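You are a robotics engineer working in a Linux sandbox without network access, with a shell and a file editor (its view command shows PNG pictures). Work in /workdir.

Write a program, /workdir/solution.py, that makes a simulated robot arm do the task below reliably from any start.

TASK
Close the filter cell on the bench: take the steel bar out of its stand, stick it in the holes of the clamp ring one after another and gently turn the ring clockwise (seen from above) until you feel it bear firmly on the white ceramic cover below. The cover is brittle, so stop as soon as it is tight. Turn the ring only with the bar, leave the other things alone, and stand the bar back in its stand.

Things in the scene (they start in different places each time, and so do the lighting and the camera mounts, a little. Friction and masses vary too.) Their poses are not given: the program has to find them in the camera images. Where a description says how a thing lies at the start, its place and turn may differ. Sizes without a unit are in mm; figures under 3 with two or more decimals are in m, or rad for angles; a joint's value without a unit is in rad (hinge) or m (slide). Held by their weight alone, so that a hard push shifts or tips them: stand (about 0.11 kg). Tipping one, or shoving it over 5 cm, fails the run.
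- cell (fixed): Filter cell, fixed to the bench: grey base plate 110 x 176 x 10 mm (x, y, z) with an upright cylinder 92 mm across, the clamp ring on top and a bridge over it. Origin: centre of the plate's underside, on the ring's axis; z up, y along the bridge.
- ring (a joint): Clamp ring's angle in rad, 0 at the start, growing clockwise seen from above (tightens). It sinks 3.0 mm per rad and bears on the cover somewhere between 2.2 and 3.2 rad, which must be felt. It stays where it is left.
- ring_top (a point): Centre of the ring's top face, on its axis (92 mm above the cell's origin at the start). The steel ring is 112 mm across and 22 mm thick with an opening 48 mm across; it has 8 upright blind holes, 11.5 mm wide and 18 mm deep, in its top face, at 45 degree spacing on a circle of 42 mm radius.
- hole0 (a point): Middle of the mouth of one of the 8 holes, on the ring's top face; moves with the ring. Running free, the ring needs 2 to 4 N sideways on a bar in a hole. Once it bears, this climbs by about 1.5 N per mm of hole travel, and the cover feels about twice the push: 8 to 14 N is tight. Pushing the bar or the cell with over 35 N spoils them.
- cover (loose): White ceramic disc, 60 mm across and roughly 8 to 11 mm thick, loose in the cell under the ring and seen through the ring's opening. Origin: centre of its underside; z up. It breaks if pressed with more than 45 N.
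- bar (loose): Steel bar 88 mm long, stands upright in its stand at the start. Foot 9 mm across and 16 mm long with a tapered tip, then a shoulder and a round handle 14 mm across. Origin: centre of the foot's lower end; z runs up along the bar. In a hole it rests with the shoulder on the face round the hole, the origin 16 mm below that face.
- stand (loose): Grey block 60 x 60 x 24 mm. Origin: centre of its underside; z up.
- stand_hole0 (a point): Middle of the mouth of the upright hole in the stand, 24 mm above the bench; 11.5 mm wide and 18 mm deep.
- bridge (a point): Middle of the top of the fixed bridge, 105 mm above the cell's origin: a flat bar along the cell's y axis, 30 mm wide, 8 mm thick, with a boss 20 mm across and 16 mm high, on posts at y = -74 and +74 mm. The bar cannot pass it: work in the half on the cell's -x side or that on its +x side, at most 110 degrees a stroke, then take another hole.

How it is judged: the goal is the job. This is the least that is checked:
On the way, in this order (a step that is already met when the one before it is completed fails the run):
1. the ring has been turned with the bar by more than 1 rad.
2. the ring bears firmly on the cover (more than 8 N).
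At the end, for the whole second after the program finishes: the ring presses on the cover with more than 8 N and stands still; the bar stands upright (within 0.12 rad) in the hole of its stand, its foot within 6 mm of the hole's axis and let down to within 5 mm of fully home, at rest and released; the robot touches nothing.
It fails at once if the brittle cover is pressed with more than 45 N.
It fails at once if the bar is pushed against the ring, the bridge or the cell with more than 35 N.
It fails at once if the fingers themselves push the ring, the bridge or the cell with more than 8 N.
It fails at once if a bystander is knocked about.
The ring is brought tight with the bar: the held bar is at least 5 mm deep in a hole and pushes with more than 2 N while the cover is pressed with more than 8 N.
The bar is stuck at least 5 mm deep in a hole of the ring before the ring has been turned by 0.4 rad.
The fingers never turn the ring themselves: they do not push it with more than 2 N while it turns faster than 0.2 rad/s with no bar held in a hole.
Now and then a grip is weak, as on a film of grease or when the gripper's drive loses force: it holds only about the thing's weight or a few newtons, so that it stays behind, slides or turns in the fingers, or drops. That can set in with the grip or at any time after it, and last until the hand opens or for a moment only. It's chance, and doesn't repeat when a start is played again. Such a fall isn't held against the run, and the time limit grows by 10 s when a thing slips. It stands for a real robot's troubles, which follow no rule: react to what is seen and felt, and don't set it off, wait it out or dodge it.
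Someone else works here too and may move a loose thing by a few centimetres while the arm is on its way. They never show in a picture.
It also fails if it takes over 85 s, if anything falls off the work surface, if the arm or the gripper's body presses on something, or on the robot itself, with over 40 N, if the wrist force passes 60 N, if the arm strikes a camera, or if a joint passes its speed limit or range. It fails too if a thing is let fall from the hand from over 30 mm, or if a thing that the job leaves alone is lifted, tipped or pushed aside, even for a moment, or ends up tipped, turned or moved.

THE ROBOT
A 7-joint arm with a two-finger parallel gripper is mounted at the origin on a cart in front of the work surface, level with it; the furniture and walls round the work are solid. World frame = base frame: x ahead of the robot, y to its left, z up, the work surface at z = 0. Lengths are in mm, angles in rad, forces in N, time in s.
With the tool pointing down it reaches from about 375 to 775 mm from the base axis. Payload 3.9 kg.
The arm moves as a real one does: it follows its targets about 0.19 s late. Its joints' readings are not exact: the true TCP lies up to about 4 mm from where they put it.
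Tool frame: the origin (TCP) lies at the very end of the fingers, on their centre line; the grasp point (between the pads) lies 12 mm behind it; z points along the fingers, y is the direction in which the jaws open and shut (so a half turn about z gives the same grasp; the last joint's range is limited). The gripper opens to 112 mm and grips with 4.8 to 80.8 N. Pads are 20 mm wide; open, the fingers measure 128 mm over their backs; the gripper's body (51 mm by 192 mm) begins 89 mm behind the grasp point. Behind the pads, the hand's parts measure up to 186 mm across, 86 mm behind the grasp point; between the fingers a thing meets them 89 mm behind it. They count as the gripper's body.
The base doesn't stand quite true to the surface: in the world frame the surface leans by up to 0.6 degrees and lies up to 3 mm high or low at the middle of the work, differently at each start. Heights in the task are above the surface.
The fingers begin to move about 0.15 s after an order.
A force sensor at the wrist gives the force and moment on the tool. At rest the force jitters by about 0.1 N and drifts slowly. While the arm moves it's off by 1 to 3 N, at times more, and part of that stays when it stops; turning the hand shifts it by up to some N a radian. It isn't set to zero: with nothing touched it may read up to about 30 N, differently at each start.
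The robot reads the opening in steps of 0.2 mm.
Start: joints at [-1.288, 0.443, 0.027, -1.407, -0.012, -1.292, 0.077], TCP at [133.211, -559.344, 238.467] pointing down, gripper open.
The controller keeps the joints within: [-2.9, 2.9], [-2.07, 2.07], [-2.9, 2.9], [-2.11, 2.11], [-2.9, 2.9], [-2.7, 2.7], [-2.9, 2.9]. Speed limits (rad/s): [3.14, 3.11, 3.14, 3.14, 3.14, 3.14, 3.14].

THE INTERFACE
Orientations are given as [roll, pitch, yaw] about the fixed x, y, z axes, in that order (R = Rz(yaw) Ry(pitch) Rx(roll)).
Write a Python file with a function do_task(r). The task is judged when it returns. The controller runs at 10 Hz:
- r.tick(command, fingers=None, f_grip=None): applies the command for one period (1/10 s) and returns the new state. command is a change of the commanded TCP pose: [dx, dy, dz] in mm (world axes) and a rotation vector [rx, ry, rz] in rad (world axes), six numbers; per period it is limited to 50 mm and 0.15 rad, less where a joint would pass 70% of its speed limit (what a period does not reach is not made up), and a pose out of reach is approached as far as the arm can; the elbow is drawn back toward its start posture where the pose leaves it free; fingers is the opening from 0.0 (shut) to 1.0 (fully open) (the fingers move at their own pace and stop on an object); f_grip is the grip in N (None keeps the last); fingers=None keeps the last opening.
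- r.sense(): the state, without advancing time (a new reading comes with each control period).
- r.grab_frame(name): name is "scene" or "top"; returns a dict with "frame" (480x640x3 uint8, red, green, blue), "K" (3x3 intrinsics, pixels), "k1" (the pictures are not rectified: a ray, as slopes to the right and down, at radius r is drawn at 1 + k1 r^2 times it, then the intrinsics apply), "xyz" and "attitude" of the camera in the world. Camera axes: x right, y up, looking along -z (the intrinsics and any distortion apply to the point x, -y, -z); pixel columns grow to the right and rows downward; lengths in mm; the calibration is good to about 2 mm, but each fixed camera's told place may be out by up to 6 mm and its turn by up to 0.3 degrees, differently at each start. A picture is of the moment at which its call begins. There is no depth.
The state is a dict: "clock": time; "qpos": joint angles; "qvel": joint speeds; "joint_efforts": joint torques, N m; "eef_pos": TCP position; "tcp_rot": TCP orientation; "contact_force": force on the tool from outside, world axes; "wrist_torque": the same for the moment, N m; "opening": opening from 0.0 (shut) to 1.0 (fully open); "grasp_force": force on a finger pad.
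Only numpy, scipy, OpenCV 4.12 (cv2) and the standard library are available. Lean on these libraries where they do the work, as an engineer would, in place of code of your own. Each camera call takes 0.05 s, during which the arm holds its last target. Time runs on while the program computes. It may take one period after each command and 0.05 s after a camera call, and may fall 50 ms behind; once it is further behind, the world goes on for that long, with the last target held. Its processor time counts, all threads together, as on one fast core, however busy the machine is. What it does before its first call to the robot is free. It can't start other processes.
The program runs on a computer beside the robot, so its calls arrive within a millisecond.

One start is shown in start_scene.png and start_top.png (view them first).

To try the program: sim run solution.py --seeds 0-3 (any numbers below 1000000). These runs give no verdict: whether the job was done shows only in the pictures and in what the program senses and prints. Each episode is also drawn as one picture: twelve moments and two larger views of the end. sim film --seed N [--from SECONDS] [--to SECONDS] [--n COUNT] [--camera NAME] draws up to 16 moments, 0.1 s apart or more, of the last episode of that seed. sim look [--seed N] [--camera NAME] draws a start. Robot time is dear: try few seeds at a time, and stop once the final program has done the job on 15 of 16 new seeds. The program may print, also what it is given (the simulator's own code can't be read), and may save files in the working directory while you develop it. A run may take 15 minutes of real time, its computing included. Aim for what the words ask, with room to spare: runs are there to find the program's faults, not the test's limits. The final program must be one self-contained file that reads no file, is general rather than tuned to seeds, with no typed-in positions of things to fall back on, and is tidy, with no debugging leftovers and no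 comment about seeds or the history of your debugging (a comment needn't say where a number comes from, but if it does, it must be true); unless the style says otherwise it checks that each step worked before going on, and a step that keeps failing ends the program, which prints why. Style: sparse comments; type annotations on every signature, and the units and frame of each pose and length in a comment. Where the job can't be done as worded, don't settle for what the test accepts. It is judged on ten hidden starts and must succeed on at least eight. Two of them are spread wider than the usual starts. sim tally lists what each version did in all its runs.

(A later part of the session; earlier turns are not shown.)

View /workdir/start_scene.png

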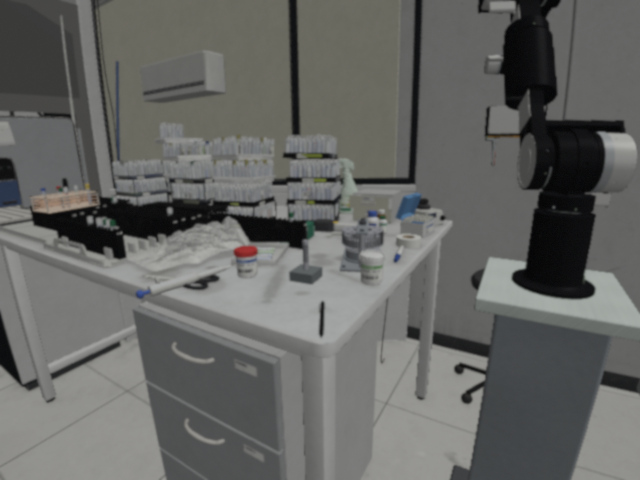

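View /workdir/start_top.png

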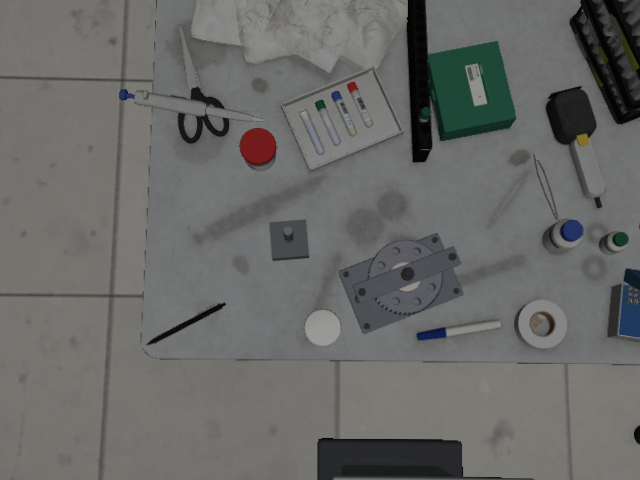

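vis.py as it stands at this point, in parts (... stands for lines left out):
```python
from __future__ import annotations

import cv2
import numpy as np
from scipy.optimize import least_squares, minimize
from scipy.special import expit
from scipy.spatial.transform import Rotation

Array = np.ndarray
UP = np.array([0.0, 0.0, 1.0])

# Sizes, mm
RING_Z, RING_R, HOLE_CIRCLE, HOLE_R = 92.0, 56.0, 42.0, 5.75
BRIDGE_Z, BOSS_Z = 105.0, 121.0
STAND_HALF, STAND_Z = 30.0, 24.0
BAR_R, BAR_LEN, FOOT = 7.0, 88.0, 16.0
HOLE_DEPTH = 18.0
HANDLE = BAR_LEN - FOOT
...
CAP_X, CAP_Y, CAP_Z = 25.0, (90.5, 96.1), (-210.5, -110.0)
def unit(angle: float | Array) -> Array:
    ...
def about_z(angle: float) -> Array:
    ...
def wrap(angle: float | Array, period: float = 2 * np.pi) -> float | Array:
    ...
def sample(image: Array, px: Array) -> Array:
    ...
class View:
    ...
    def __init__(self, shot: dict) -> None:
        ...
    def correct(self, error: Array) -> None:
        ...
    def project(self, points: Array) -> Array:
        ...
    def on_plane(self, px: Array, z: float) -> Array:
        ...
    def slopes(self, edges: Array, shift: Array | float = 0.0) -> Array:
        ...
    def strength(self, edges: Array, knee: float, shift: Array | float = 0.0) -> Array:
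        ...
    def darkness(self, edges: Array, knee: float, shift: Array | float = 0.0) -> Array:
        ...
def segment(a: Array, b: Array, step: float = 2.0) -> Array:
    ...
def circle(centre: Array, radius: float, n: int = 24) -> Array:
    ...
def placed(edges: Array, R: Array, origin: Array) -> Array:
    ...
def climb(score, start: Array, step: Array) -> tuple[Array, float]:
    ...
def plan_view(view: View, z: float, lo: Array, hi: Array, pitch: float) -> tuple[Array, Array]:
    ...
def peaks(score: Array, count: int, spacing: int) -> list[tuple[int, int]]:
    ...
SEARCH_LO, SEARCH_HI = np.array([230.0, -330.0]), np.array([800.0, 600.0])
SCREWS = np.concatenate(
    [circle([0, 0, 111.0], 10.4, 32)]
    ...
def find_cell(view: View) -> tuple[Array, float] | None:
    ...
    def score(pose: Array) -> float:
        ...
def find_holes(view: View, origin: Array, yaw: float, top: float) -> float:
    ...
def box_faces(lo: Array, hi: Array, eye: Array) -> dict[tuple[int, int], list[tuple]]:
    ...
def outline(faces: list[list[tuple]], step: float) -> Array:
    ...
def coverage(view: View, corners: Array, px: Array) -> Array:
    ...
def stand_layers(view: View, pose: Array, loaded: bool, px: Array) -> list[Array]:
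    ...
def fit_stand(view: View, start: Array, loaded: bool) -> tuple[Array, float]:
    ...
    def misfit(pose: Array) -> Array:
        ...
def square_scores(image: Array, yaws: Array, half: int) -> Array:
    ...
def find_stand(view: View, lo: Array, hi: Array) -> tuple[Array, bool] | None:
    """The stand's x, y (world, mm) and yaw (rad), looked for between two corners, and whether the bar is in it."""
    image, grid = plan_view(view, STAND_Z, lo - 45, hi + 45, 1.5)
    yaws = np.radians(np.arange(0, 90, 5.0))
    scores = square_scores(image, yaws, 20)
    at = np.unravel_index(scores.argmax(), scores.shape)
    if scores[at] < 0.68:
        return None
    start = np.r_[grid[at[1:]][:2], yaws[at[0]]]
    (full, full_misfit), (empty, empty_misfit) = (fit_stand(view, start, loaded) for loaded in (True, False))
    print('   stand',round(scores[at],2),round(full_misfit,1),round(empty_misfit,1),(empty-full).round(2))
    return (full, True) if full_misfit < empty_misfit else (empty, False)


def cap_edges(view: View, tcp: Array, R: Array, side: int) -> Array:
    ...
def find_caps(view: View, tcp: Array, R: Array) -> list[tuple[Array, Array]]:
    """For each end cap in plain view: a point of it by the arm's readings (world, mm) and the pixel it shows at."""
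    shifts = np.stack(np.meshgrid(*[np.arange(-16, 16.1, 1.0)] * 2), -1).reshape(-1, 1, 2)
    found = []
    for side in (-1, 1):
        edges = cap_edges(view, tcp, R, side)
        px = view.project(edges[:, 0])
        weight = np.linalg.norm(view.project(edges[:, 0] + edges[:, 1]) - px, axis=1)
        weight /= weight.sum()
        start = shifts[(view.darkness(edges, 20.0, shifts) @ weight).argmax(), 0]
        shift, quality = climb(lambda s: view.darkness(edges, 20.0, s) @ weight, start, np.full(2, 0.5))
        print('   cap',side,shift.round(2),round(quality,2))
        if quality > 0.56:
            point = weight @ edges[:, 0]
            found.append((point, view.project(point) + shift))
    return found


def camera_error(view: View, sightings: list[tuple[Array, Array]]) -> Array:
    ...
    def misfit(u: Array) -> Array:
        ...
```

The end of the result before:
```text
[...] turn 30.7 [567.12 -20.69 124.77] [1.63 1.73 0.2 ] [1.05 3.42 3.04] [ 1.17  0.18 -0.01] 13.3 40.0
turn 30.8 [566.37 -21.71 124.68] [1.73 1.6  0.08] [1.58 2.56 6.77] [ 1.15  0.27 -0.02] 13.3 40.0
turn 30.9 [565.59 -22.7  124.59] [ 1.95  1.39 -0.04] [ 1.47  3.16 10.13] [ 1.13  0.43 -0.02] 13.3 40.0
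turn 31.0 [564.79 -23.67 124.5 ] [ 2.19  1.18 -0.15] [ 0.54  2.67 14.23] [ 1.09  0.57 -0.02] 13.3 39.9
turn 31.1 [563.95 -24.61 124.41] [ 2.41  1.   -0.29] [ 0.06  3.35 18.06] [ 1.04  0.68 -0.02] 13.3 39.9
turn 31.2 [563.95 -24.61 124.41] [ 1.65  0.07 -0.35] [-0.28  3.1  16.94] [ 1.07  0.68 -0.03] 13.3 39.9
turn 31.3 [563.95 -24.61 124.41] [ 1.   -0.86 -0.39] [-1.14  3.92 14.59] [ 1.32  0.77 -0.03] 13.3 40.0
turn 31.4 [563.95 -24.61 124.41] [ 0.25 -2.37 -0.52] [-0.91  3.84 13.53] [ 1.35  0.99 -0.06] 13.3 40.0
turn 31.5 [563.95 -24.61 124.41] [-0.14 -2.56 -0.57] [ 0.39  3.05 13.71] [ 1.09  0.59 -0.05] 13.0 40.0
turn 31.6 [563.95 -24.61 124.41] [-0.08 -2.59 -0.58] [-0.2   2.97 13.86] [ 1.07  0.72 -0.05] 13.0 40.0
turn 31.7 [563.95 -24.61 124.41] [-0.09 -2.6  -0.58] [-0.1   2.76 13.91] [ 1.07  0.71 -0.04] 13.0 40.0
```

```bash
cd /workdir; python3 - <<'E'
import pickle,numpy as np
from scipy.spatial.transform import Rotation as Ro
np.set_printoptions(suppress=True,precision=2,linewidth=200)
log,S=pickle.load(open('d/ex2.pkl','rb'))
q0=None
for k,(t,P,s) in enumerate(log):
    if t=='turn':
        if q0 is None: q0=s['qpos']; print(q0)
        z=Ro.from_euler('xyz',s['tcp_rot']).as_matrix()[:,2]
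        print(round(s['clock'],1),((s['qpos']-q0)*1000).round(1),(s['eef_pos']-log[k-2][1]),(z[:2]*1000).round(1), s['joint_efforts'].round(1))
print()
for k,(t,P,s) in enumerate(log):
    if t=='carry' and log[min(k+22,len(log)-1)][0]!='carry':
        z=Ro.from_euler('xyz',s['tcp_rot']).as_matrix()[:,2]
        print(round(s['clock'],1),(s['eef_pos']-P),(z[:2]*1000).round(1),s['contact_force'],s['wrist_torque'])
E
python3 -c "import matplotlib; print(matplotlib.__version__)"
```

View /workdir/pics/film_30_1.png

```text
[ 0.13  0.52 -0.   -1.6   0.   -1.02 -0.69]
25.7 [0. 0. 0. 0. 0. 0. 0.] [ 0.27 -0.33 -0.05] [1.9 1.1] [-10.6 -20.4   4.8   7.2  -2.8   0.5   0.5]
25.8 [ 0. -0. -0.  0.  0. -0. -0.] [ 0.29 -0.33 -0.03] [1.9 1. ] [-10.6 -20.4   4.8   7.2  -2.7   0.5   0.5]
25.9 [-0.  0. -0.  0.  0.  0.  0.] [ 0.3  -0.34 -0.05] [2.  1.1] [-10.7 -20.4   4.9   7.2  -2.7   0.5   0.5]
26.0 [-0.  -0.  -0.  -0.  -0.   0.   1.5] [ 0.28 -0.34 -0.02] [2. 1.] [ -9.1 -18.3   3.    8.3  -2.5   0.4   0.5]
26.1 [-0.  -0.   0.   0.  -0.   0.  12.6] [ 0.3  -0.34 -0.04] [2. 1.] [ -3.9 -11.   -3.9  12.7  -1.4   0.1   0.6]
26.2 [ 0.   0.8 -0.7  0.9  0.  -0.1 31.8] [-0.32  0.22 -0.16] [2.  0.7] [ 1.7 -9.6 -9.6 15.1  0.4 -0.3  0.6]
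26.3 [ 0.1  3.3 -5.1  4.3  1.8  0.1 54.8] [ 0.15 -0.67 -0.16] [3.2 0.1] [  7.1 -11.7  -9.4  14.4   0.7  -0.7   0.5]
26.4 [  0.4   6.1 -10.7   8.1   5.7   0.2  79.3] [ 0.55 -1.37 -0.22] [4.1 0.8] [  8.6 -12.   -9.5  14.2   0.5  -1.1   0.5]
26.5 [  2.    8.8 -16.3  11.7   9.1  -0.8 104.4] [ 0.6  -1.54 -0.24] [4.2 0.8] [  7.9 -12.1  -9.7  14.1   0.4  -1.    0.5]
26.6 [  3.8  11.4 -21.7  15.3  12.4  -1.9 129.6] [ 0.57 -1.53 -0.23] [4.1 0.9] [  7.7 -12.1  -9.8  14.1   0.5  -1.    0.5]
26.7 [  5.5  13.9 -27.1  18.5  15.6  -2.8 155.1] [ 0.51 -1.55 -0.27] [4.  0.8] [  7.7 -12.2  -9.7  14.2   0.5  -1.    0.5]
26.8 [  7.1  16.4 -32.2  21.8  18.7  -3.7 180.7] [ 0.53 -1.56 -0.24] [4.1 0.8] [  7.7 -12.3  -9.7  14.2   0.5  -1.    0.5]
26.9 [  8.4  18.7 -37.2  24.9  21.7  -4.6 206.3] [ 0.51 -1.6  -0.26] [4.1 0.7] [  7.7 -12.4  -9.8  14.2   0.5  -0.9   0.5]
27.0 [  9.6  21.1 -42.   27.9  24.6  -5.4 232. ] [ 0.5  -1.62 -0.28] [4.  0.6] [  7.7 -12.4  -9.8  14.2   0.5  -0.9   0.5]
27.1 [ 10.6  23.2 -46.6  30.7  27.4  -6.2 257.7] [ 0.44 -1.64 -0.3 ] [4.  0.6] [  7.7 -12.5  -9.8  14.1   0.5  -0.9   0.5]
27.2 [ 11.5  25.3 -51.1  33.4  30.1  -7.  283.5] [ 0.47 -1.66 -0.28] [4.  0.5] [  7.7 -12.6  -9.8  14.2   0.5  -0.9   0.5]
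27.3 [ 12.3  27.3 -55.4  35.9  32.8  -7.7 309.4] [ 0.42 -1.68 -0.29] [3.9 0.5] [  7.7 -12.6  -9.8  14.2   0.5  -0.9   0.5]
27.4 [ 12.9  29.3 -59.5  38.4  35.4  -8.4 335.3] [ 0.41 -1.7  -0.3 ] [3.9 0.4] [  7.7 -12.7  -9.8  14.2   0.5  -0.9   0.5]
27.5 [ 13.5  31.1 -63.5  40.7  37.8  -9.1 361.2] [ 0.39 -1.72 -0.3 ] [3.9 0.4] [  7.7 -12.7  -9.8  14.2   0.5  -0.9   0.5]
27.6 [ 13.9  32.9 -67.4  42.8  40.3  -9.7 387.2] [ 0.34 -1.73 -0.32] [3.8 0.3] [  7.7 -12.8  -9.8  14.2   0.5  -0.9   0.5]
27.7 [ 14.2  34.6 -71.1  44.8  42.6 -10.2 413.2] [ 0.32 -1.76 -0.33] [3.8 0.3] [  7.7 -12.8  -9.9  14.2   0.5  -0.8   0.5]
27.8 [ 14.4  36.1 -74.8  46.7  44.9 -10.7 439.3] [ 0.32 -1.81 -0.31] [3.8 0.2] [  7.7 -12.9  -9.8  14.2   0.5  -0.8   0.5]
27.9 [ 14.5  37.7 -78.3  48.5  47.1 -11.2 465.4] [ 0.27 -1.82 -0.32] [3.7 0.1] [  7.7 -12.9  -9.9  14.2   0.5  -0.8   0.5]
28.0 [ 14.6  39.1 -81.6  50.1  49.2 -11.7 491.6] [ 0.23 -1.78 -0.35] [3.6 0.1] [  7.6 -13.   -9.9  14.2   0.5  -0.8   0.5]
28.1 [ 14.6  40.4 -84.9  51.6  51.3 -12.1 517.8] [ 0.21 -1.82 -0.32] [3.6 0. ] [  7.4 -13.   -9.9  14.2   0.5  -0.8   0.5]
28.2 [ 14.5  41.7 -88.1  52.9  53.3 -12.4 544.1] [ 0.17 -1.77 -0.36] [ 3.5 -0. ] [  6.9 -13.   -9.9  14.2   0.5  -0.8   0.5]
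28.3 [ 14.6  42.9 -91.2  54.2  55.2 -12.7 570.4] [ 0.13 -1.67 -0.34] [ 3.4 -0.1] [  6.4 -13.   -9.8  14.2   0.6  -0.7   0.5]
28.4 [ 14.6  44.  -94.2  55.2  57.  -13.  596.7] [ 0.07 -1.59 -0.36] [ 3.3 -0.2] [  5.6 -13.   -9.8  14.3   0.6  -0.7   0.5]
28.5 [ 14.6  45.  -97.1  56.2  58.8 -13.2 623. ] [ 0.07 -1.43 -0.34] [ 3.3 -0.3] [  4.7 -13.   -9.8  14.2   0.6  -0.7   0.5]
28.6 [  14.5   45.9 -100.    57.    60.5  -13.3  649.4] [ 0.04 -1.29 -0.34] [ 3.2 -0.5] [  3.7 -13.   -9.7  14.2   0.6  -0.7   0.5]
28.7 [  14.6   46.7 -102.8   57.8   62.2  -13.4  675.9] [ 0.01 -1.1  -0.31] [ 3.2 -0.6] [  2.6 -13.   -9.6  14.2   0.7  -0.7   0.5]
28.8 [  14.6   47.5 -105.4   58.4   63.8  -13.4  702.4] [ 0.01 -0.89 -0.29] [ 3.2 -0.7] [  1.5 -13.   -9.6  14.2   0.7  -0.6   0.6]
28.9 [  14.5   48.2 -108.1   58.8   65.4  -13.4  728.9] [-0.04 -0.7  -0.31] [ 3.1 -0.9] [  0.1 -13.   -9.5  14.1   0.8  -0.6   0.6]
29.0 [  14.5   48.8 -110.6   59.2   66.8  -13.4  755.5] [-0.03 -0.43 -0.26] [ 3.1 -1. ] [ -1.2 -13.   -9.5  14.1   0.8  -0.6   0.5]
29.1 [  14.6   49.3 -113.1   59.4   68.3  -13.4  782. ] [-0.05 -0.14 -0.24] [ 3.  -1.1] [ -2.6 -13.   -9.4  14.    0.8  -0.5   0.6]
29.2 [  14.5   49.8 -115.5   59.6   69.7  -13.4  808.7] [-0.07  0.15 -0.22] [ 2.9 -1.3] [ -4.1 -13.1  -9.4  13.8   0.9  -0.4   0.6]
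29.3 [  14.5   50.2 -117.8   59.6   71.   -13.4  835.4] [-0.11  0.44 -0.2 ] [ 2.7 -1.4] [ -5.6 -13.1  -9.3  13.6   1.   -0.3   0.6]
29.4 [  14.6   50.6 -120.1   59.6   72.3  -13.3  862.1] [-0.09  0.79 -0.17] [ 2.6 -1.6] [ -7.2 -13.4  -9.3  13.2   1.   -0.2   0.6]
29.5 [  14.6   50.8 -122.3   59.6   73.6  -13.3  888.9] [-0.05  1.13 -0.1 ] [ 2.5 -1.7] [ -8.8 -13.7  -9.3  12.6   1.1  -0.1   0.6]
29.6 [  14.6   51.1 -124.4   59.6   75.1  -13.3  915.7] [ 0.02  1.57 -0.03] [ 2.4 -1.6] [-10.4 -14.1  -9.5  11.8   1.    0.1   0.6]
29.7 [  14.6   51.3 -126.4   59.6   76.5  -13.2  942.6] [0.17 2.09 0.05] [ 2.4 -1.5] [-12.  -14.6  -9.6  10.8   0.9   0.3   0.6]
29.8 [  14.6   51.5 -128.4   59.6   77.9  -13.2  969.5] [0.33 2.6  0.14] [ 2.3 -1.4] [-12.7 -15.2  -9.9   9.6   0.8   0.5   0.6]
29.9 [  13.7   51.6 -130.1   59.5   79.5  -13.2  996.5] [0.53 2.8  0.23] [ 2.3 -0.9] [-11.5 -16.  -10.3   8.1   0.7   0.7   0.6]
30.0 [  13.    51.8 -132.    59.5   81.   -13.2 1023.5] [0.73 2.93 0.31] [ 2.2 -0.7] [-11.6 -17.  -10.5   6.6   0.5   1.    0.6]
30.1 [  12.2   52.  -134.6   59.5   83.2  -13.2 1050.7] [0.98 2.91 0.47] [ 2.4 -0.2] [-11.8 -17.6 -11.5   5.    0.4   1.    0.6]
30.2 [  11.5   52.2 -138.7   59.    86.7  -13.2 1078. ] [0.86 2.34 0.49] [2.1 0.6] [-12.5 -19.1 -11.8   4.4  -0.    1.2   0.5]
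30.3 [  10.6   52.3 -142.8   57.5   88.4  -12.7 1105.3] [0.46 1.07 0.39] [ 1.4 -0.2] [-12.1 -20.  -11.3   4.6   0.1   1.1   0.6]
30.4 [   9.7   52.2 -146.    56.2   89.8  -12.3 1132.5] [0.14 0.23 0.3 ] [ 0.7 -0.8] [-12.  -22.1 -11.1   4.2   0.1   1.2   0.6]
30.5 [   9.    52.2 -148.6   55.    91.2  -11.8 1159.8] [ 0.06 -0.15  0.19] [ 0.3 -0.9] [-12.3 -24.5 -11.    3.4   0.1   1.4   0.5]
30.6 [   8.4   52.2 -150.5   54.    92.2  -11.4 1187. ] [ 0.14 -0.28  0.11] [-0.  -1.2] [-12.5 -26.3 -10.9   2.5   0.2   1.6   0.5]
30.7 [   7.9   52.1 -152.4   53.    93.   -10.9 1214.3] [ 0.22 -0.36  0.02] [-0.4 -1.5] [-12.6 -28.4 -10.7   1.5   0.3   1.7   0.5]
30.8 [   7.4   52.1 -154.4   51.8   93.8  -10.5 1241.6] [ 0.26 -0.46 -0.1 ] [-1.  -1.9] [-12.7 -30.7 -10.4   0.6   0.4   1.8   0.5]
30.9 [   6.8   52.  -156.2   50.6   94.6   -9.8 1269. ] [ 0.43 -0.62 -0.22] [-1.3 -2.2] [-12.8 -33.1 -10.1  -0.5   0.5   1.9   0.5]
31.0 [   6.3   52.  -158.1   49.4   95.4   -9.2 1296.4] [ 0.61 -0.78 -0.33] [-1.5 -2.6] [-12.8 -35.7  -9.8  -1.7   0.6   2.1   0.5]
31.1 [   5.9   51.9 -160.    48.2   96.1   -8.5 1323.9] [ 0.77 -0.91 -0.47] [-1.9 -3. ] [-12.9 -37.   -9.4  -2.9   0.7   2.2   0.5]
31.2 [   5.4   50.9 -161.4   46.    96.9   -7.4 1350. ] [ 0.81 -0.87 -0.44] [-1.8 -3.1] [-13.6 -35.9  -8.8  -2.2   0.5   2.2   0.5]
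31.3 [   3.8   49.8 -161.4   44.1   97.    -6.5 1366.6] [ 1.   -0.86 -0.39] [-1.8 -2.8] [-14.5 -36.6  -3.7  -1.8  -0.4   2.2   0.5]
31.4 [   1.    48.9 -161.2   42.1   97.    -5.8 1375.6] [ 0.25 -2.37 -0.52] [-2.1 -2.6] [-14.3 -38.1   2.9  -1.1  -2.1   2.1   0.4]
31.5 [  -2.6   47.6 -157.8   40.7   96.7   -5.7 1380.9] [-0.14 -2.56 -0.57] [-2.4 -0.9] [-12.9 -37.4   3.   -1.5  -3.5   2.3   0.4]
31.6 [  -6.1   46.2 -152.6   39.4   93.4   -5.  1384.5] [-0.08 -2.59 -0.58] [-2.2 -0.8] [-13.2 -37.3   2.4  -1.4  -3.4   2.2   0.5]
31.7 [  -9.6   44.9 -147.4   38.2   90.    -4.6 1387.6] [-0.09 -2.6  -0.58] [-2.2 -0.7] [-13.1 -37.2   2.4  -1.4  -3.4   2.2   0.5]

15.6 [-2.68 30.4   1.15] [1.  0.8] [-0.01 -3.62 -3.8 ] [-0.05  0.04 -0.05]
15.7 [-2.36 26.    1.1 ] [1.  0.8] [ 0.36 -3.15 -4.26] [-0.06  0.04 -0.04]
15.8 [-1.84 20.95  1.  ] [1.1 0.8] [ 0.34 -3.58 -4.8 ] [-0.07  0.04 -0.05]
15.9 [-1.34 15.11  1.02] [1.3 0.9] [ 1.04 -3.49 -3.95] [-0.09  0.05 -0.06]
16.0 [-0.85  8.42  1.1 ] [1.5 0.9] [ 0.49 -3.9  -3.44] [-0.1   0.04 -0.05]
16.1 [-0.5   3.09  2.66] [1.4 0.9] [ 0.37 -4.06 -4.07] [-0.07  0.04 -0.05]
16.2 [0.33 0.63 6.78] [3.4 1.2] [ 0.29 -3.61 -3.46] [-0.06  0.03 -0.05]
16.3 [ 0.49 -0.39 11.33] [5.3 1.4] [ 0.8  -2.9  -3.42] [-0.04  0.05 -0.04]
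16.4 [ 0.68 -0.95 15.31] [7.7 1.6] [ 0.41 -3.3  -3.09] [-0.04  0.04 -0.06]
16.5 [ 0.52 -1.42 15.79] [6.5 1.2] [-0.08 -3.34 -3.49] [-0.03  0.04 -0.04]
16.6 [ 0.14 -1.86 13.99] [3.9 0.6] [ 0.99 -3.59 -3.57] [-0.08  0.04 -0.06]
16.7 [-0.03 -1.17 10.91] [1.9 1. ] [ 0.35 -3.1  -3.85] [-0.04  0.04 -0.05]
16.8 [-0.12 -0.55  6.73] [0.9 1.5] [ 0.34 -2.97 -4.27] [-0.03  0.04 -0.05]
16.9 [-0.22 -0.26  3.01] [0.3 1.9] [ 0.92 -3.43 -3.8 ] [-0.04  0.04 -0.06]
17.0 [-0.19  0.01  1.39] [0.4 2.4] [ 0.53 -3.39 -3.74] [-0.04  0.04 -0.05]
17.1 [-0.11  0.2   0.92] [0.7 2.8] [ 0.57 -3.35 -3.67] [-0.04  0.05 -0.06]
17.2 [-0.07  0.3   0.71] [0.8 3. ] [ 0.41 -3.02 -3.69] [-0.02  0.04 -0.05]
17.3 [-0.01 -0.04  0.63] [0.9 2. ] [ 0.59 -3.32 -3.6 ] [-0.04  0.04 -0.05]
17.4 [-0.01 -0.17  0.55] [0.8 1.6] [ 0.46 -3.19 -3.67] [-0.04  0.04 -0.05]
17.6 [-0.04 -0.27  0.41] [0.5 1.2] [ 0.5  -3.16 -3.61] [-0.04  0.03 -0.05]
17.7 [-0.04 -0.33  0.37] [0.5 1.1] [ 0.62 -3.13 -3.69] [-0.03  0.03 -0.05]
17.8 [-0.04 -0.35  0.31] [0.4 0.9] [ 0.47 -3.18 -3.74] [-0.03  0.04 -0.05]
Traceback (most recent call last):
  File "<string>", line 1, in <module>
    import matplotlib; print(matplotlib.__version__)
    ^^^^^^^^^^^^^^^^^
ModuleNotFoundError: No module named 'matplotlib'
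```

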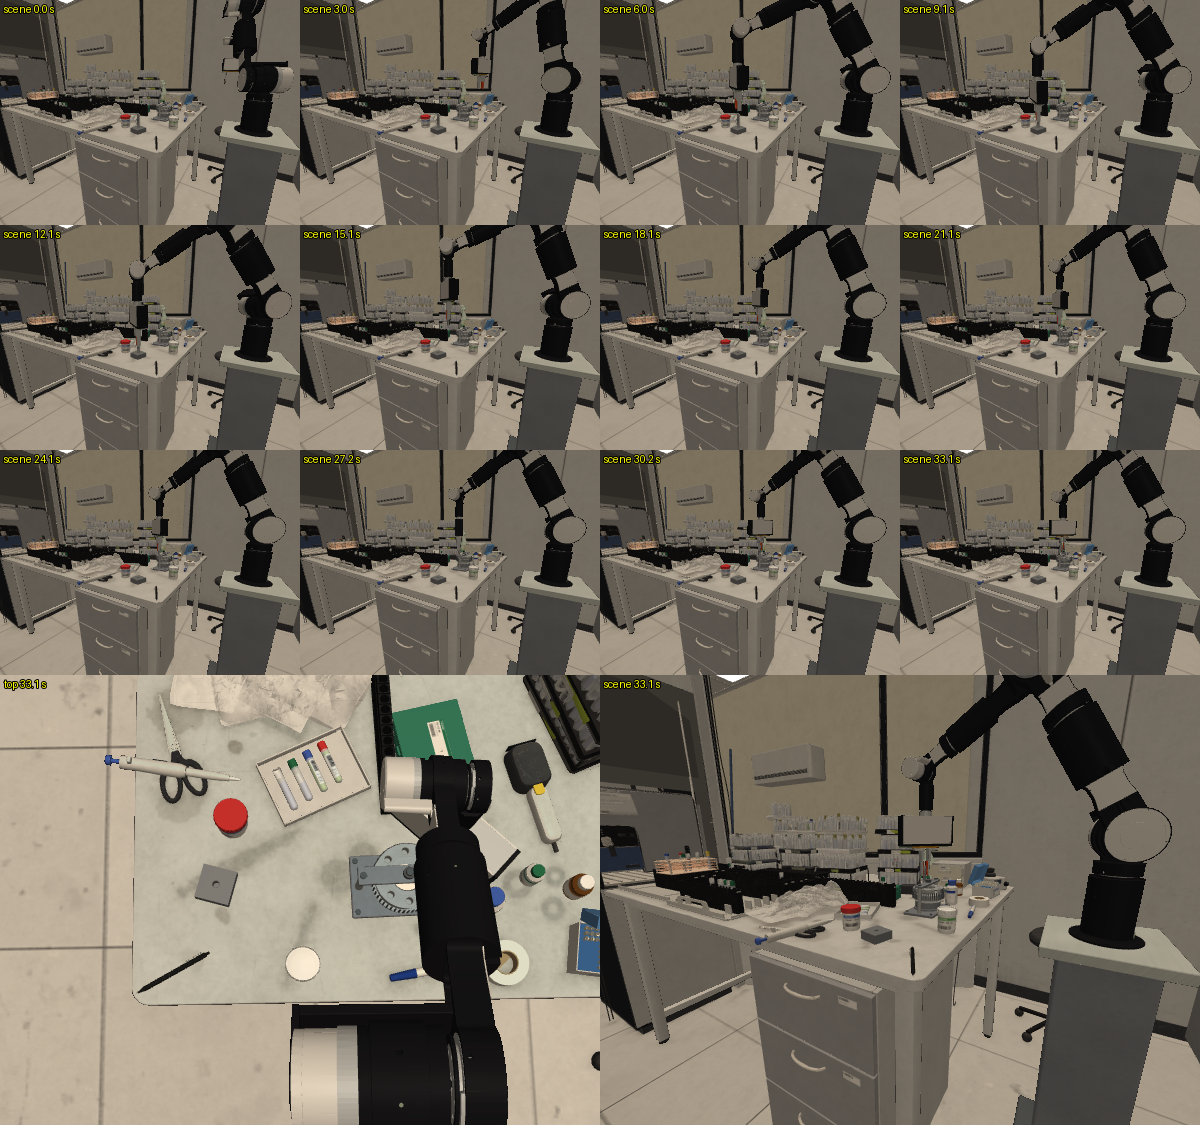

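```bash
cd /workdir; python3 - <<'E'
s=open('vis.py').read()
s=s.replace("    print('   stand',round(scores[at],2),round(full_misfit,1),round(empty_misfit,1),(empty-full).round(2))\n","    dbg('stand',scores[at],full_misfit,empty_misfit)\n")
s=s.replace("        print('   cap',side,shift.round(2),round(quality,2))\n","        dbg('cap',side,shift,quality)\n")
s=s.replace("from __future__ import annotations\n\n","from __future__ import annotations\n\nfrom collections import deque\nfrom typing import Any, Callable\n\n")
s+='''

def hidden_margin(view: View, tcp: Array, yaw: float, point: Array) -> float:
    """Pixels between a point and the outline of the arm, hand down at tcp (world, mm); negative if hidden."""
    out = unit(np.arctan2(tcp[1], tcp[0]))
    left, jaws = np.cross(UP, out), unit(yaw + np.pi / 2)
    wrist = tcp + 375 * UP
    limbs = [(tcp + z * UP - 80 * jaws, tcp + z * UP + 80 * jaws, 32) for z in (110, 210)]
    limbs += [(tcp, wrist, 40), (wrist - 15 * left, wrist + 65 * left, 45), (wrist, 150 * out + 720 * UP, 60)]
    centres = np.concatenate([np.linspace(a, b, 12) for a, b, _ in limbs])
    radii = np.repeat([r for _, _, r in limbs], 12) * view.K[0, 0] / (view.eye[2] - centres[:, 2])
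    return (np.linalg.norm(view.project(centres) - view.project(point), axis=1) - radii).min()


def likeness(before: View, after: View, stand: Array) -> float:
    """Correlation of two pictures over the stand at x, y (world, mm)."""
    rim = circle(np.r_[stand[:2], 0], 1.5 * STAND_HALF)[:, 0]
    mask = np.zeros(before.rgb.shape[:2], np.uint8)
    cv2.fillConvexPoly(mask, cv2.convexHull(np.rint(before.project(np.r_[rim, rim + STAND_Z * UP])).astype(np.int32)), 1)
    a, b = (np.r_[v.gx[mask > 0], v.gy[mask > 0]].mean(1) for v in (before, after))
    return np.corrcoef(a, b)[0, 1]
'''
open('vis.py','w').write(s)
E
cat > ctl.py <<'E'


class Failure(Exception):
    """A step kept failing."""


class BarLost(Exception):
    """The fingers have closed on nothing."""


def hand_down(yaw: float) -> Rotation:
    return Rotation.from_euler("xyz", [np.pi, 0, yaw])


def bearing(vector: Array) -> float:
    return float(np.arctan2(vector[1], vector[0]))


def dead_zone(value: Array | float, width: float) -> Array | float:
    return value - np.clip(value, -width, width)


TICK, STROKE_MM = 0.1, 112.0
SENSOR_TO_TCP = 0.205  # m
GRIP = 45.0  # N


class Arm:
    """Motion and touch. Positions: TCP, world frame, mm."""

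    def __init__(self, robot: Any) -> None:
        self.robot = robot
        self.state = robot.sense()
        self.goal, self.R = self.pos.copy(), self.attitude
        self.trim = np.zeros(3)  # added to the goal, against joint friction
        self.goals = deque([self.goal] * 3, 3)
        self.recent = deque([self.state] * 3, 3)
        self.zero = np.zeros(6)
        self.holding = False

    @property
    def pos(self) -> Array:
        return np.asarray(self.state["eef_pos"])

    @property
    def attitude(self) -> Rotation:
        return Rotation.from_euler("xyz", self.state["tcp_rot"])

    @property
    def yaw(self) -> float:
        return bearing(self.R.as_matrix()[:, 1]) + np.pi / 2

    @property
    def gap(self) -> float:
        return self.state["opening"] * STROKE_MM

    @property
    def speed(self) -> float:
        return float(np.linalg.norm(self.pos - self.recent[-2]["eef_pos"])) / TICK

    def wrench(self, count: int) -> Array:
        return np.mean([np.r_[s["contact_force"], s["wrist_torque"]] for s in list(self.recent)[-count:]], 0)

    def tare(self) -> None:
        self.zero = self.wrench(3)

    def force(self, count: int = 1) -> Array:
        """Force on the bar's foot (world, N). Sideways it is read from the moment, which is far steadier."""
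        w = self.wrench(count) - self.zero
        lever = self.R.as_matrix()[:, 2] * SENSOR_TO_TCP - UP * (HOLD + FOOT / 2) / 1000
        return np.array([(w[4] + lever[0] * w[2]) / lever[2], (lever[1] * w[2] - w[3]) / lever[2], w[2]])

    def step(self, goal: Array | None = None, R: Rotation | None = None, servo: Array | None = None,
             **fingers: float) -> None:
        """One period. servo: a matrix that keeps the part of the tracking error to be trimmed away."""
        goal = self.goal if goal is None else np.array(goal, float)
        R = self.R if R is None else R
        trim = np.zeros(3) if servo is None else np.clip(0.22 * servo @ (self.goals[-2] - self.pos), -1.0, 1.0)
        command = np.r_[goal - self.goal + trim, (R * self.R.inv()).as_rotvec()]
        self.state = self.robot.tick(command, **fingers)
        self.goal, self.R, self.trim = goal, R, self.trim + trim
        self.goals.append(goal)
        self.recent.append(self.state)
        if self.holding and self.gap < BAR_R:
            self.holding = False
            raise BarLost

    def wait(self, ticks: int) -> None:
        for _ in range(ticks):
            self.step()

    def glide(self, goal: Array, R: Rotation | None = None, speed: float = 300.0, swing: bool = False,
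              stop: Callable[[], bool] | None = None) -> bool:
        """Moves straight, or swings round the base, at up to speed (mm/s). False if stop() cut it short."""
        start, R0 = self.goal, self.R
        turn = np.zeros(3) if R is None else (R * R0.inv()).as_rotvec()
        length = np.linalg.norm(goal - start)
        seconds = max(1.5 * length / speed, np.sqrt(length / 150), 1.2 * np.linalg.norm(turn), 0.2)
        for u in np.linspace(0, 1, int(np.ceil(seconds / TICK)) + 1)[1:]:
            u = u * u * (3 - 2 * u)
            point = start + u * (goal - start)
            if swing:
                radius = (1 - u) * np.hypot(*start[:2]) + u * np.hypot(*goal[:2])
                point = radius * unit((1 - u) * bearing(start) + u * bearing(goal)) + point[2] * UP
            self.step(point, Rotation.from_rotvec(u * turn) * R0)
            if stop is not None and stop():
                return False
        return True

    def settle(self, tolerance: float = 0.5) -> None:
        """Brings the arm to rest within tolerance (mm) of its goal."""
        self.wait(2)
        for _ in range(15):
            if self.speed < 3.0 and np.abs(self.goal - self.pos).max() < tolerance:
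                return
            self.step(servo=np.eye(3) if self.speed < 6.0 else None)
        if np.linalg.norm(self.goal - self.pos) > 6.0:
            raise Failure(f"the arm does not reach {self.goal.round()}")

    def stay(self) -> None:
        """Makes the present place the goal, without a jump in the command."""
        self.trim = self.trim + self.goal - self.pos
        self.goal = self.pos.copy()
        self.goals.extend([self.goal] * 3)

    def open(self, gap: float) -> None:
        self.holding = False
        for _ in range(15):
            self.step(fingers=gap / STROKE_MM)
            if abs(self.gap - gap) < 3.0:
                return
        raise Failure("the fingers do not open")

    def close(self) -> bool:
        """Grips; True if something as thick as the bar is between the pads."""
        for tick in range(15):
            before = self.gap
            self.step(fingers=0.0, f_grip=GRIP)
            if tick >= 3 and abs(self.gap - before) < 0.5:
                break
        self.holding = abs(self.gap - 2 * BAR_R) < 3.0
        return self.holding

    def feel_down(self, floor: float, slow_below: float = np.inf) -> tuple[str, float]:
        """Lowers the hand toward the TCP height floor (mm), giving way sideways.

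        Returns "firm", "slides" (what it met pushes the bar through the fingers) or "nothing", and the height.
        """
        touched, pressed = None, 0
        for _ in range(150):
            force, z = self.force(), self.pos[2]
            pressed = pressed + 1 if force[2] > 4.5 and abs(z - self.recent[-2]["eef_pos"][2]) < 0.15 else 0
            if pressed >= 2 or force[2] > 16.0:
                return "firm", z
            if force[2] < 1.1 or np.hypot(*force[:2]) > force[2]:
                touched = None
            elif touched is None:
                touched = z
            if touched is not None and touched - z > 3.0 and force[2] < 4.5:
                return "slides", touched
            if z < floor:
                return "nothing", z
            speed = (6.0 if z < slow_below else 11.0) * np.clip(1 - dead_zone(force[2], 1.0) / 5.5, -1.0, 1.0)
            give = np.clip(0.12 * dead_zone(force[:2], 0.6), -0.5, 0.5)
            self.step(self.goal + np.r_[give, -speed * TICK], servo=np.diag([1.0, 1.0, 0.0]))
        raise Failure("the bar neither went down nor came to rest")

    def ease_up(self, z: float) -> None:
        """Takes the load off the bar by rising to TCP height z (mm)."""
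        self.step(np.r_[self.goal[:2], z + 1.0])
        self.trim[2] += 1.0
        self.goal = self.goal - UP
        for _ in range(12):
            self.step(servo=np.eye(3) if self.speed < 4.0 else None)
            if self.pos[2] > z - 1.0:
                return


HOLD = 37.0  # TCP above the bar's shoulder, mm
TRAVEL_Z = 195.0  # TCP height for carrying, world, mm
OPEN = 44.0  # mm
SINK = 3.0  # mm per rad
STROKE_START, STROKE_END = np.radians(50), np.radians(-50)  # from the middle of the half
TIGHT = 11.0  # N
PLAY = HOLE_R - 4.5  # mm
SEARCH = [np.zeros(3)] + [r * unit(a) for r, n in ((3.0, 6), (5.5, 10)) for a in np.arange(n) * 2 * np.pi / n]


class Job:
    """Places: world frame as the arm's readings have it, mm; names ending in _seen: by the top camera as told."""

    def __init__(self, robot: Any) -> None:
        self.robot, self.arm = robot, Arm(robot)
        self.first = self.look()
        self.sightings: list[tuple[Array, Array]] = []
        self.error = np.zeros(6)
        cell, stand = find_cell(self.first), find_stand(self.first, SEARCH_LO, SEARCH_HI)
        if cell is None or stand is None:
            raise Failure("the cell is not in view" if cell is None else "the stand is not in view")
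        self.cell_seen, cell_yaw = cell
        self.stand_seen = np.r_[stand[0][:2], STAND_Z]
        self.holes = find_holes(self.first, self.cell_seen, cell_yaw, RING_Z)  # bearing of one hole, rad
        self.middle = min((cell_yaw, cell_yaw + np.pi),
                          key=lambda b: abs(np.linalg.norm(self.cell_seen + HOLE_CIRCLE * unit(b)) - 560))
        self.flip = self.middle - cell_yaw
        self.turned = 0.0  # rad
        self.tight = False
        self.nudge = np.zeros(3)  # where the ring was felt, from where it was seen
        self.level = 0.0  # the same for the bench's height

    def say(self, text: str) -> None:
        print(f"{self.arm.state['clock']:5.1f} s  {text}")

    def look(self, camera: str = "top") -> View:
        return View(self.robot.grab_frame(camera))

    def true_place(self, seen: Array) -> Array:
        px = self.first.project(seen)
        self.first.correct(self.error)
        place = self.first.on_plane(px, seen[2])
        self.first.correct(np.zeros(6))
        return place

    def sight_hand(self) -> tuple[View, bool]:
        """Takes a picture with the arm at rest and aligns the top camera with the hand in it."""
        arm = self.arm
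        view = self.look()
        caps = find_caps(view, arm.pos, arm.attitude.as_matrix())
        if caps:
            self.sightings += caps
            self.error = camera_error(self.first, self.sightings)
            self.first.correct(np.zeros(6))
            dbg('error', self.error[:3], self.error[3:] * 1000)
        return view, bool(caps)

    def align_camera(self) -> None:
        """Sights the hand where it stands, turning it if neither end cap shows."""
        arm = self.arm
        yaw = arm.yaw
        for turn in (0.0, 0.7, -0.7):
            if turn:
                arm.glide(arm.goal, hand_down(yaw + turn))
                arm.settle(1.5)
            if self.sight_hand()[1]:
                return
        raise Failure("the top camera does not make out the hand")

    def travel(self, place: Array, z: float, yaw: float, speed: float = 400.0) -> None:
        """Goes over everything to above place, then down to TCP height z."""
        arm = self.arm
        if np.linalg.norm(place[:2] - arm.goal[:2]) > 15.0:
            if arm.goal[2] < TRAVEL_Z - 5:
                arm.glide(np.r_[arm.goal[:2], TRAVEL_Z])
            arm.glide(np.r_[place[:2], max(z, TRAVEL_Z)], hand_down(yaw), speed, swing=True)
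        arm.glide(np.r_[place[:2], z], hand_down(yaw))

    def uncover(self, seen: Array, radius: float) -> None:
        """Moves the arm, if need be, so that the top camera sees a disc (mm) round a place."""
        arm = self.arm
        need = radius * self.first.K[0, 0] / self.first.eye[2]
        if hidden_margin(self.first, arm.goal, arm.yaw, seen) < need:
            spots = [np.r_[seen[:2], TRAVEL_Z] + d * unit(a) for d in range(120, 400, 40) for a in np.arange(12) * np.pi / 6]
            spots = [p for p in spots if 430 < np.hypot(*p[:2]) < 660]
            spots.sort(key=lambda p: np.linalg.norm(p - arm.goal) + np.linalg.norm(p[:2] - seen[:2]))
            spot = next((p for p in spots if hidden_margin(self.first, p, bearing(p), seen) > need), spots[-1])
            self.travel(spot, TRAVEL_Z, bearing(spot))
        arm.settle(2.0)

    def see_stand(self) -> bool:
        """Finds the stand afresh; True if the bar is in it."""
        for radius in (55.0, 130.0):
            self.uncover(self.stand_seen, radius)
            view = self.sight_hand()[0]
            found = find_stand(view, self.stand_seen[:2] - 90, self.stand_seen[:2] + 90)
            if found is not None:
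                shift = np.linalg.norm(found[0][:2] - self.stand_seen[:2])
                if shift > 3.0:
                    self.say(f"the stand has moved by {shift:.0f} mm")
                self.stand_seen = np.r_[found[0][:2], STAND_Z]
                if hidden_margin(view, self.arm.goal, self.arm.yaw, self.stand_seen) > 28:
                    self.stand_picture = self.look("scene")
                    return found[1]
        raise Failure("the stand is no longer in view")

    def stand_unmoved(self) -> bool:
        score = likeness(self.stand_picture, self.look("scene"), self.stand_seen)
        dbg('likeness', score)
        return score > 0.85

    def hover_at_stand(self, z: float) -> None:
        """Brings the hand over the stand's hole as last seen, at TCP height z."""
        self.travel(self.true_place(self.stand_seen), z, bearing(self.stand_seen) + 0.3)
        self.arm.settle(1.5)

    def grip_bar(self, seat: float) -> float:
        """Grips the bar, which stands in a hole, at TCP height seat, until the grip holds; the seat as felt."""
        arm = self.arm
        for _ in range(4):
            arm.glide(np.r_[arm.goal[:2], seat])
            arm.settle(0.6)
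            arm.tare()
            if not arm.close():
                raise BarLost
            arm.zero[2] -= BAR_WEIGHT
            outcome, z = arm.feel_down(seat - 4.0)
            if outcome == "firm":
                return z
            self.say("the bar slides in the fingers: gripping it again")
            arm.open(OPEN)
        raise Failure("the grip on the bar stays weak")

    def take_from_stand(self) -> None:
        arm = self.arm
        for attempt in range(3):
            self.hover_at_stand(STAND_Z + HANDLE + 22.0)
            self.align_camera()
            if attempt == 2 or self.stand_unmoved():
                place = self.true_place(self.stand_seen)
                arm.glide(np.r_[place[:2], STAND_Z + HANDLE + 10.0])
                arm.wait(2)
                arm.tare()
                seat = STAND_Z + HOLD + self.level
                if arm.glide(np.r_[place[:2], seat], speed=70.0, stop=lambda: arm.force()[2] > 5.0):
                    arm.wait(2)
                    if attempt == 2 or self.stand_unmoved():
                        self.stand_seat = self.grip_bar(seat)
                        self.say("bar taken from its stand")
                        return
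            if not self.see_stand():
                raise BarLost
        raise Failure("the fingers do not get down round the bar")

    def pull_out(self, z: float) -> None:
        """Draws the bar straight up out of its hole, then on to TCP height z."""
        arm = self.arm
        clear = arm.pos[2] + FOOT + 5.0
        arm.glide(np.r_[arm.goal[:2], clear], speed=45.0)
        if z > clear:
            arm.glide(np.r_[arm.goal[:2], z])

    def insert(self, place: Array, seat: float, wall: float) -> float:
        """Lets the bar down into the hole near place, searching if it misses, and leaves it well gripped.

        seat: expected TCP height with the shoulder down; returns the one felt. wall: side force (N) that shows a hole.
        """
        arm = self.arm
        face = None
        for offset in SEARCH:
            spot = place + offset
            if face is not None:
                arm.ease_up(z + 3.0)
                arm.wait(2)
                back = arm.goal
                if not arm.glide(np.r_[spot[:2], back[2]], speed=10.0, stop=lambda: np.hypot(*arm.force(2)[:2]) > wall):
                    arm.glide(back)
                    outcome = "early"
                    break
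                arm.settle()
            outcome, z = arm.feel_down(seat - 5.0, seat + FOOT + 6.0)
            dbg('feel', outcome, z - seat, arm.pos[:2] - place[:2])
            if z < seat + 6.0 or face is not None and z < face - 11.0:
                break
            face = z if face is None else face
        else:
            raise Failure("the bar finds no hole")
        if outcome != "firm" or abs(z - seat) > 5.0:
            self.say("the bar has slid in the fingers: gripping it again")
            arm.open(OPEN)
            z = self.grip_bar(seat)
        return z

    @property
    def centre(self) -> Array:
        return self.true_place(self.cell_seen + BRIDGE_Z * UP) * [1, 1, 0] + self.nudge

    def stroke(self, seat: float) -> float:
        """Turns the ring with the seated bar until the stroke ends or the ring is tight; the seat's new TCP height."""
        arm, centre = self.arm, self.centre
        arm.ease_up(seat + 3.0)
        start = hole = self.middle + wrap(self.holes - self.middle - STROKE_START + np.pi / 8, np.pi / 4) + STROKE_START - np.pi / 8
        turned, end = self.turned, self.middle + STROKE_END
        radius = np.linalg.norm((arm.goal - centre)[:2])
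        angle = start + wrap(bearing(arm.goal - centre) - start)
        free, speed, weak = [], 0.0, False
        while True:
            at = angle + wrap(bearing(arm.pos - centre) - angle)
            out, back = unit(at), unit(at + np.pi / 2)
            push = arm.force() @ back
            hole = min(hole, at + (PLAY + max(push, 0) / 12.0) / HOLE_CIRCLE)
            self.turned = turned + start - hole
            self.holes = hole
            weak = arm.gap > 2 * BAR_R + 1.0 or arm.state["grasp_force"] < GRIP / 3
            if push > TIGHT or angle <= end or weak or np.linalg.norm(arm.force()) > 22.0:
                break
            wanted = 22.0 if self.turned < 1.9 else 10.0
            if push > 5.5:
                wanted = 4.0
            speed = min(wanted, speed + 5.0, 4.0 + 3.0 * (angle - end) * HOLE_CIRCLE)
            angle -= speed * TICK / HOLE_CIRCLE
            radius += np.clip(0.08 * dead_zone(arm.force() @ out, 0.7), -0.4, 0.4)
            z = seat + 3.0 - SINK * (start - hole)
            arm.step(centre + radius * unit(angle) + z * UP, hand_down(angle - self.flip),
                     servo=np.eye(3) - np.outer(back, back))
        arm.wait(4)
        loaded = arm.force(2)
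        at = angle + wrap(bearing(arm.pos - centre) - angle)
        back = unit(at + np.pi / 2)
        lead = PLAY + max(loaded @ back, 0) / 12.0
        self.holes = hole = min(hole, at + lead / HOLE_CIRCLE)
        self.turned = turned + start - hole
        arm.stay()
        arm.glide(arm.goal + (lead + 1.0) * back)
        arm.goal = arm.goal - back
        arm.settle(0.4)
        arm.wait(1)
        push = (loaded - arm.force(2)) @ back
        dbg('stroke', loaded, arm.force(2), radius, weak)
        arm.tare()
        self.tight = push > 9.0
        self.say(f"ring at {self.turned:.2f} rad, last push {push:.1f} N")
        return seat - SINK * (start - hole)

    def check_grip(self, seat: float) -> float:
        """Presses the shoulder on its seat, and grips again if the bar has slid or slides; the seat as felt."""
        outcome, z = self.arm.feel_down(seat - 3.0)
        dbg('check', outcome, z - seat)
        if outcome == "firm" and abs(z - seat) < 2.5:
            return z
        self.say("the bar slides in the fingers: gripping it again")
        self.arm.open(OPEN)
        return self.grip_bar(seat)

    def tighten(self) -> None:
        arm = self.arm
        seat = RING_Z + HOLD + self.level - SINK * self.turned
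        self.pull_out(TRAVEL_Z)
        for count in range(6):
            hole = self.middle + wrap(self.holes - self.middle - STROKE_START + np.pi / 8, np.pi / 4) + STROKE_START - np.pi / 8
            place = self.centre + HOLE_CIRCLE * unit(hole)
            if count == 0:
                self.travel(place, seat + FOOT + 32.0, hole - self.flip)
            else:
                self.pull_out(0.0)
                arm.glide(np.r_[place[:2], arm.goal[2]], hand_down(hole - self.flip))
            arm.settle()
            arm.wait(1)
            arm.tare()
            seat = self.insert(place, seat, 3.0)
            self.nudge += (arm.pos - place) * [1, 1, 0]
            seat = self.check_grip(self.stroke(seat))
            if self.tight:
                return
            if self.turned > 3.7:
                break
        raise Failure("the ring does not come to bear")

    def put_back(self) -> None:
        arm = self.arm
        self.pull_out(TRAVEL_Z)
        for attempt in range(3):
            self.see_stand()
            self.hover_at_stand(self.stand_seat + FOOT + 32.0)
            self.sight_hand()
            if attempt == 2 or self.stand_unmoved():
                break
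        place = self.true_place(self.stand_seen)
        arm.glide(np.r_[place[:2], arm.goal[2]])
        arm.settle()
        arm.wait(1)
        arm.tare()
        z = self.insert(place, self.stand_seat, 0.7)
        arm.ease_up(z + 1.0)
        arm.open(OPEN)
        arm.glide(np.r_[arm.goal[:2], TRAVEL_Z])
        if not self.see_stand():
            raise BarLost
        self.say("the bar is back in its stand")

    def run(self) -> None:
        arm = self.arm
        cap = self.cell_seen + (self.first.eye - self.cell_seen) * 0.25
        spot = cap + CAP_Y[1] * unit(bearing(cap) + np.pi / 2)
        spot *= max(1.0, 450 / np.hypot(*spot[:2]))
        arm.step(fingers=OPEN / STROKE_MM)
        self.travel(spot, TRAVEL_Z, bearing(spot), 480.0)
        arm.settle(2.0)
        self.align_camera()
        self.see_stand()
        self.take_from_stand()
        self.tighten()
        self.put_back()


BAR_WEIGHT = 0.9


def do_task(r: Any) -> None:
    try:
        Job(r).run()
    except Failure as why:
        print(f"stopped: {why}")
E
cat > harness.py <<'E'


import pickle as _pk, time as _tm
_R=[None]
def dbg(*a):
    np.set_printoptions(suppress=True,precision=2,linewidth=200)
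    print('      [%.1f]'%(_R[0].last['clock']),*[round(float(x),2) if isinstance(x,(float,np.floating)) else x for x in a])
class _Proxy:
    def __init__(s,r): s.r=r; s.log=[]; s.shots=[]; s.last={'clock':0}; s.cmd=np.zeros(3)
    def sense(s): s.last=s.r.sense(); return s.last
    def tick(s,c,**k):
        import sys
        f=sys._getframe(2); n=[]
        while f and len(n)<3: n.append(f.f_code.co_name); f=f.f_back
        s.last=s.r.tick(c,**k); s.cmd=s.cmd+c[:3]; a=sys._getframe(1).f_locals['self']
        s.log.append(('<'.join(n),s.cmd.copy(),s.last,a.zero.copy())); return s.last
    def grab_frame(s,n):
        f=s.r.grab_frame(n); s.shots.append((n,s.last,f)); return f
_do=do_task
def do_task(r):
    p=_Proxy(r); _R[0]=p
    try: _do(p)
    except Exception as e:
        import traceback; print(traceback.format_exc())
    finally:
        key='%d'%(abs(p.shots[0][2]['xyz'][0])*1000); print('log',key)
        _pk.dump((p.log,p.shots),open('/workdir/d/run_%s.pkl'%key,'wb'))
E
cat > show.py <<'E'
import pickle,sys,numpy as np
np.set_printoptions(suppress=True,precision=1,linewidth=220,floatmode='fixed')
log,S=pickle.load(open('d/run_%s.pkl'%sys.argv[1],'rb')); p0=S[0][1]['eef_pos']
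for n,c,s,z in log:
    if float(sys.argv[2])<=s['clock']<=float(sys.argv[3]):
        w=np.r_[s['contact_force'],s['wrist_torque']]-z; y=s['tcp_rot'][2]; R=np.array([[np.cos(y),np.sin(y)],[-np.sin(y),np.cos(y)]])
        print('%.1f'%s['clock'],n[:28].ljust(28),s['eef_pos'],'cmd-',c+p0-s['eef_pos'],'F',np.r_[R@w[:2],w[2]],'M',R@np.array([-w[4],w[3]])/.25,'%.1f %.0f'%(s['opening']*112,s['grasp_force']))
E
cat vis.py ctl.py harness.py > dev.py; sim run dev.py --seeds 0-1
```

```text
seed 0: ran (6.33 s, 0.48 s of it while the program computed)
  peaks (forces smoothed over 0.04 s; joint_speed as a share of its limit): {'wrist_N': 1.24, 'joint_speed': 0.23}
  printed:
          [0.0] stand 1.2 36.72 69.29
    stopped: the arm does not reach [480. 153. 195.]
    log 275018
seed 1: ran (53.43 s, 0.78 s of it while the program computed)
  peaks (forces smoothed over 0.04 s; joint_speed as a share of its limit): {'wrist_N': 21.55, 'joint_speed': 0.23}
  printed:
          [0.0] stand 1.13 37.51 56.43
          [4.8] cap -1 [-18.55  10.05] 0.12
          [4.8] cap 1 [-3.67  4.39] 0.59
          [4.8] error [ 2.73 -2.4   0.85] [-1.83 -2.11 -0.15]
          [7.3] cap -1 [-2.59  2.93] 0.32
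          [7.3] cap 1 [-3.12  4.49] 0.65
          [7.3] error [ 2.41 -2.39  1.84] [-1.87 -2.08  1.34]
          [7.3] stand 1.15 35.42 54.12
          [10.5] cap -1 [1.66 5.97] 0.5
          [10.5] cap 1 [-2.35  3.6 ] 0.66
          [10.5] error [ 2.25 -2.95  3.3 ] [-1.53 -1.64  3.24]
          [10.5] likeness 1.0
          [12.3] likeness 1.0
     15.4 s  bar taken from its stand
          [26.2] feel firm -0.93 [ 0.19 -0.01]
          [33.2] stroke [ 4.74 -0.14 10.47] [-2.02 -6.41 13.19] 40.92 False
     33.2 s  ring at 1.58 rad, last push 9.2 N
          [33.6] check firm -0.02
          [36.0] cap -1 [13.86  3.18] 0.06
          [36.0] cap 1 [-4.8   4.83] 0.38
          [36.0] stand 1.2 39.09 33.34
          [40.3] cap -1 [3.48 7.4 ] 0.52
          [40.3] cap 1 [-2.38  3.63] 0.66
          [40.3] error [ 2.22 -3.08  3.6 ] [-1.4  -1.57  3.49]
          [40.3] likeness 1.0
          [47.5] feel firm 0.11 [0.15 0.15]
          [51.9] cap -1 [-2.44  2.94] 0.37
          [51.9] cap 1 [-3.04  4.28] 0.65
          [51.9] error [ 2.23 -3.24  3.56] [-1.24 -1.55  3.3 ]
          [51.9] stand 1.09 160.43 176.74
     51.9 s  the bar is back in its stand
    log 285951
seed 0 drawn, picture: /workdir/pics/film_32_0.png
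seed 1 drawn, picture: /workdir/pics/film_32_1.png
2 run
```

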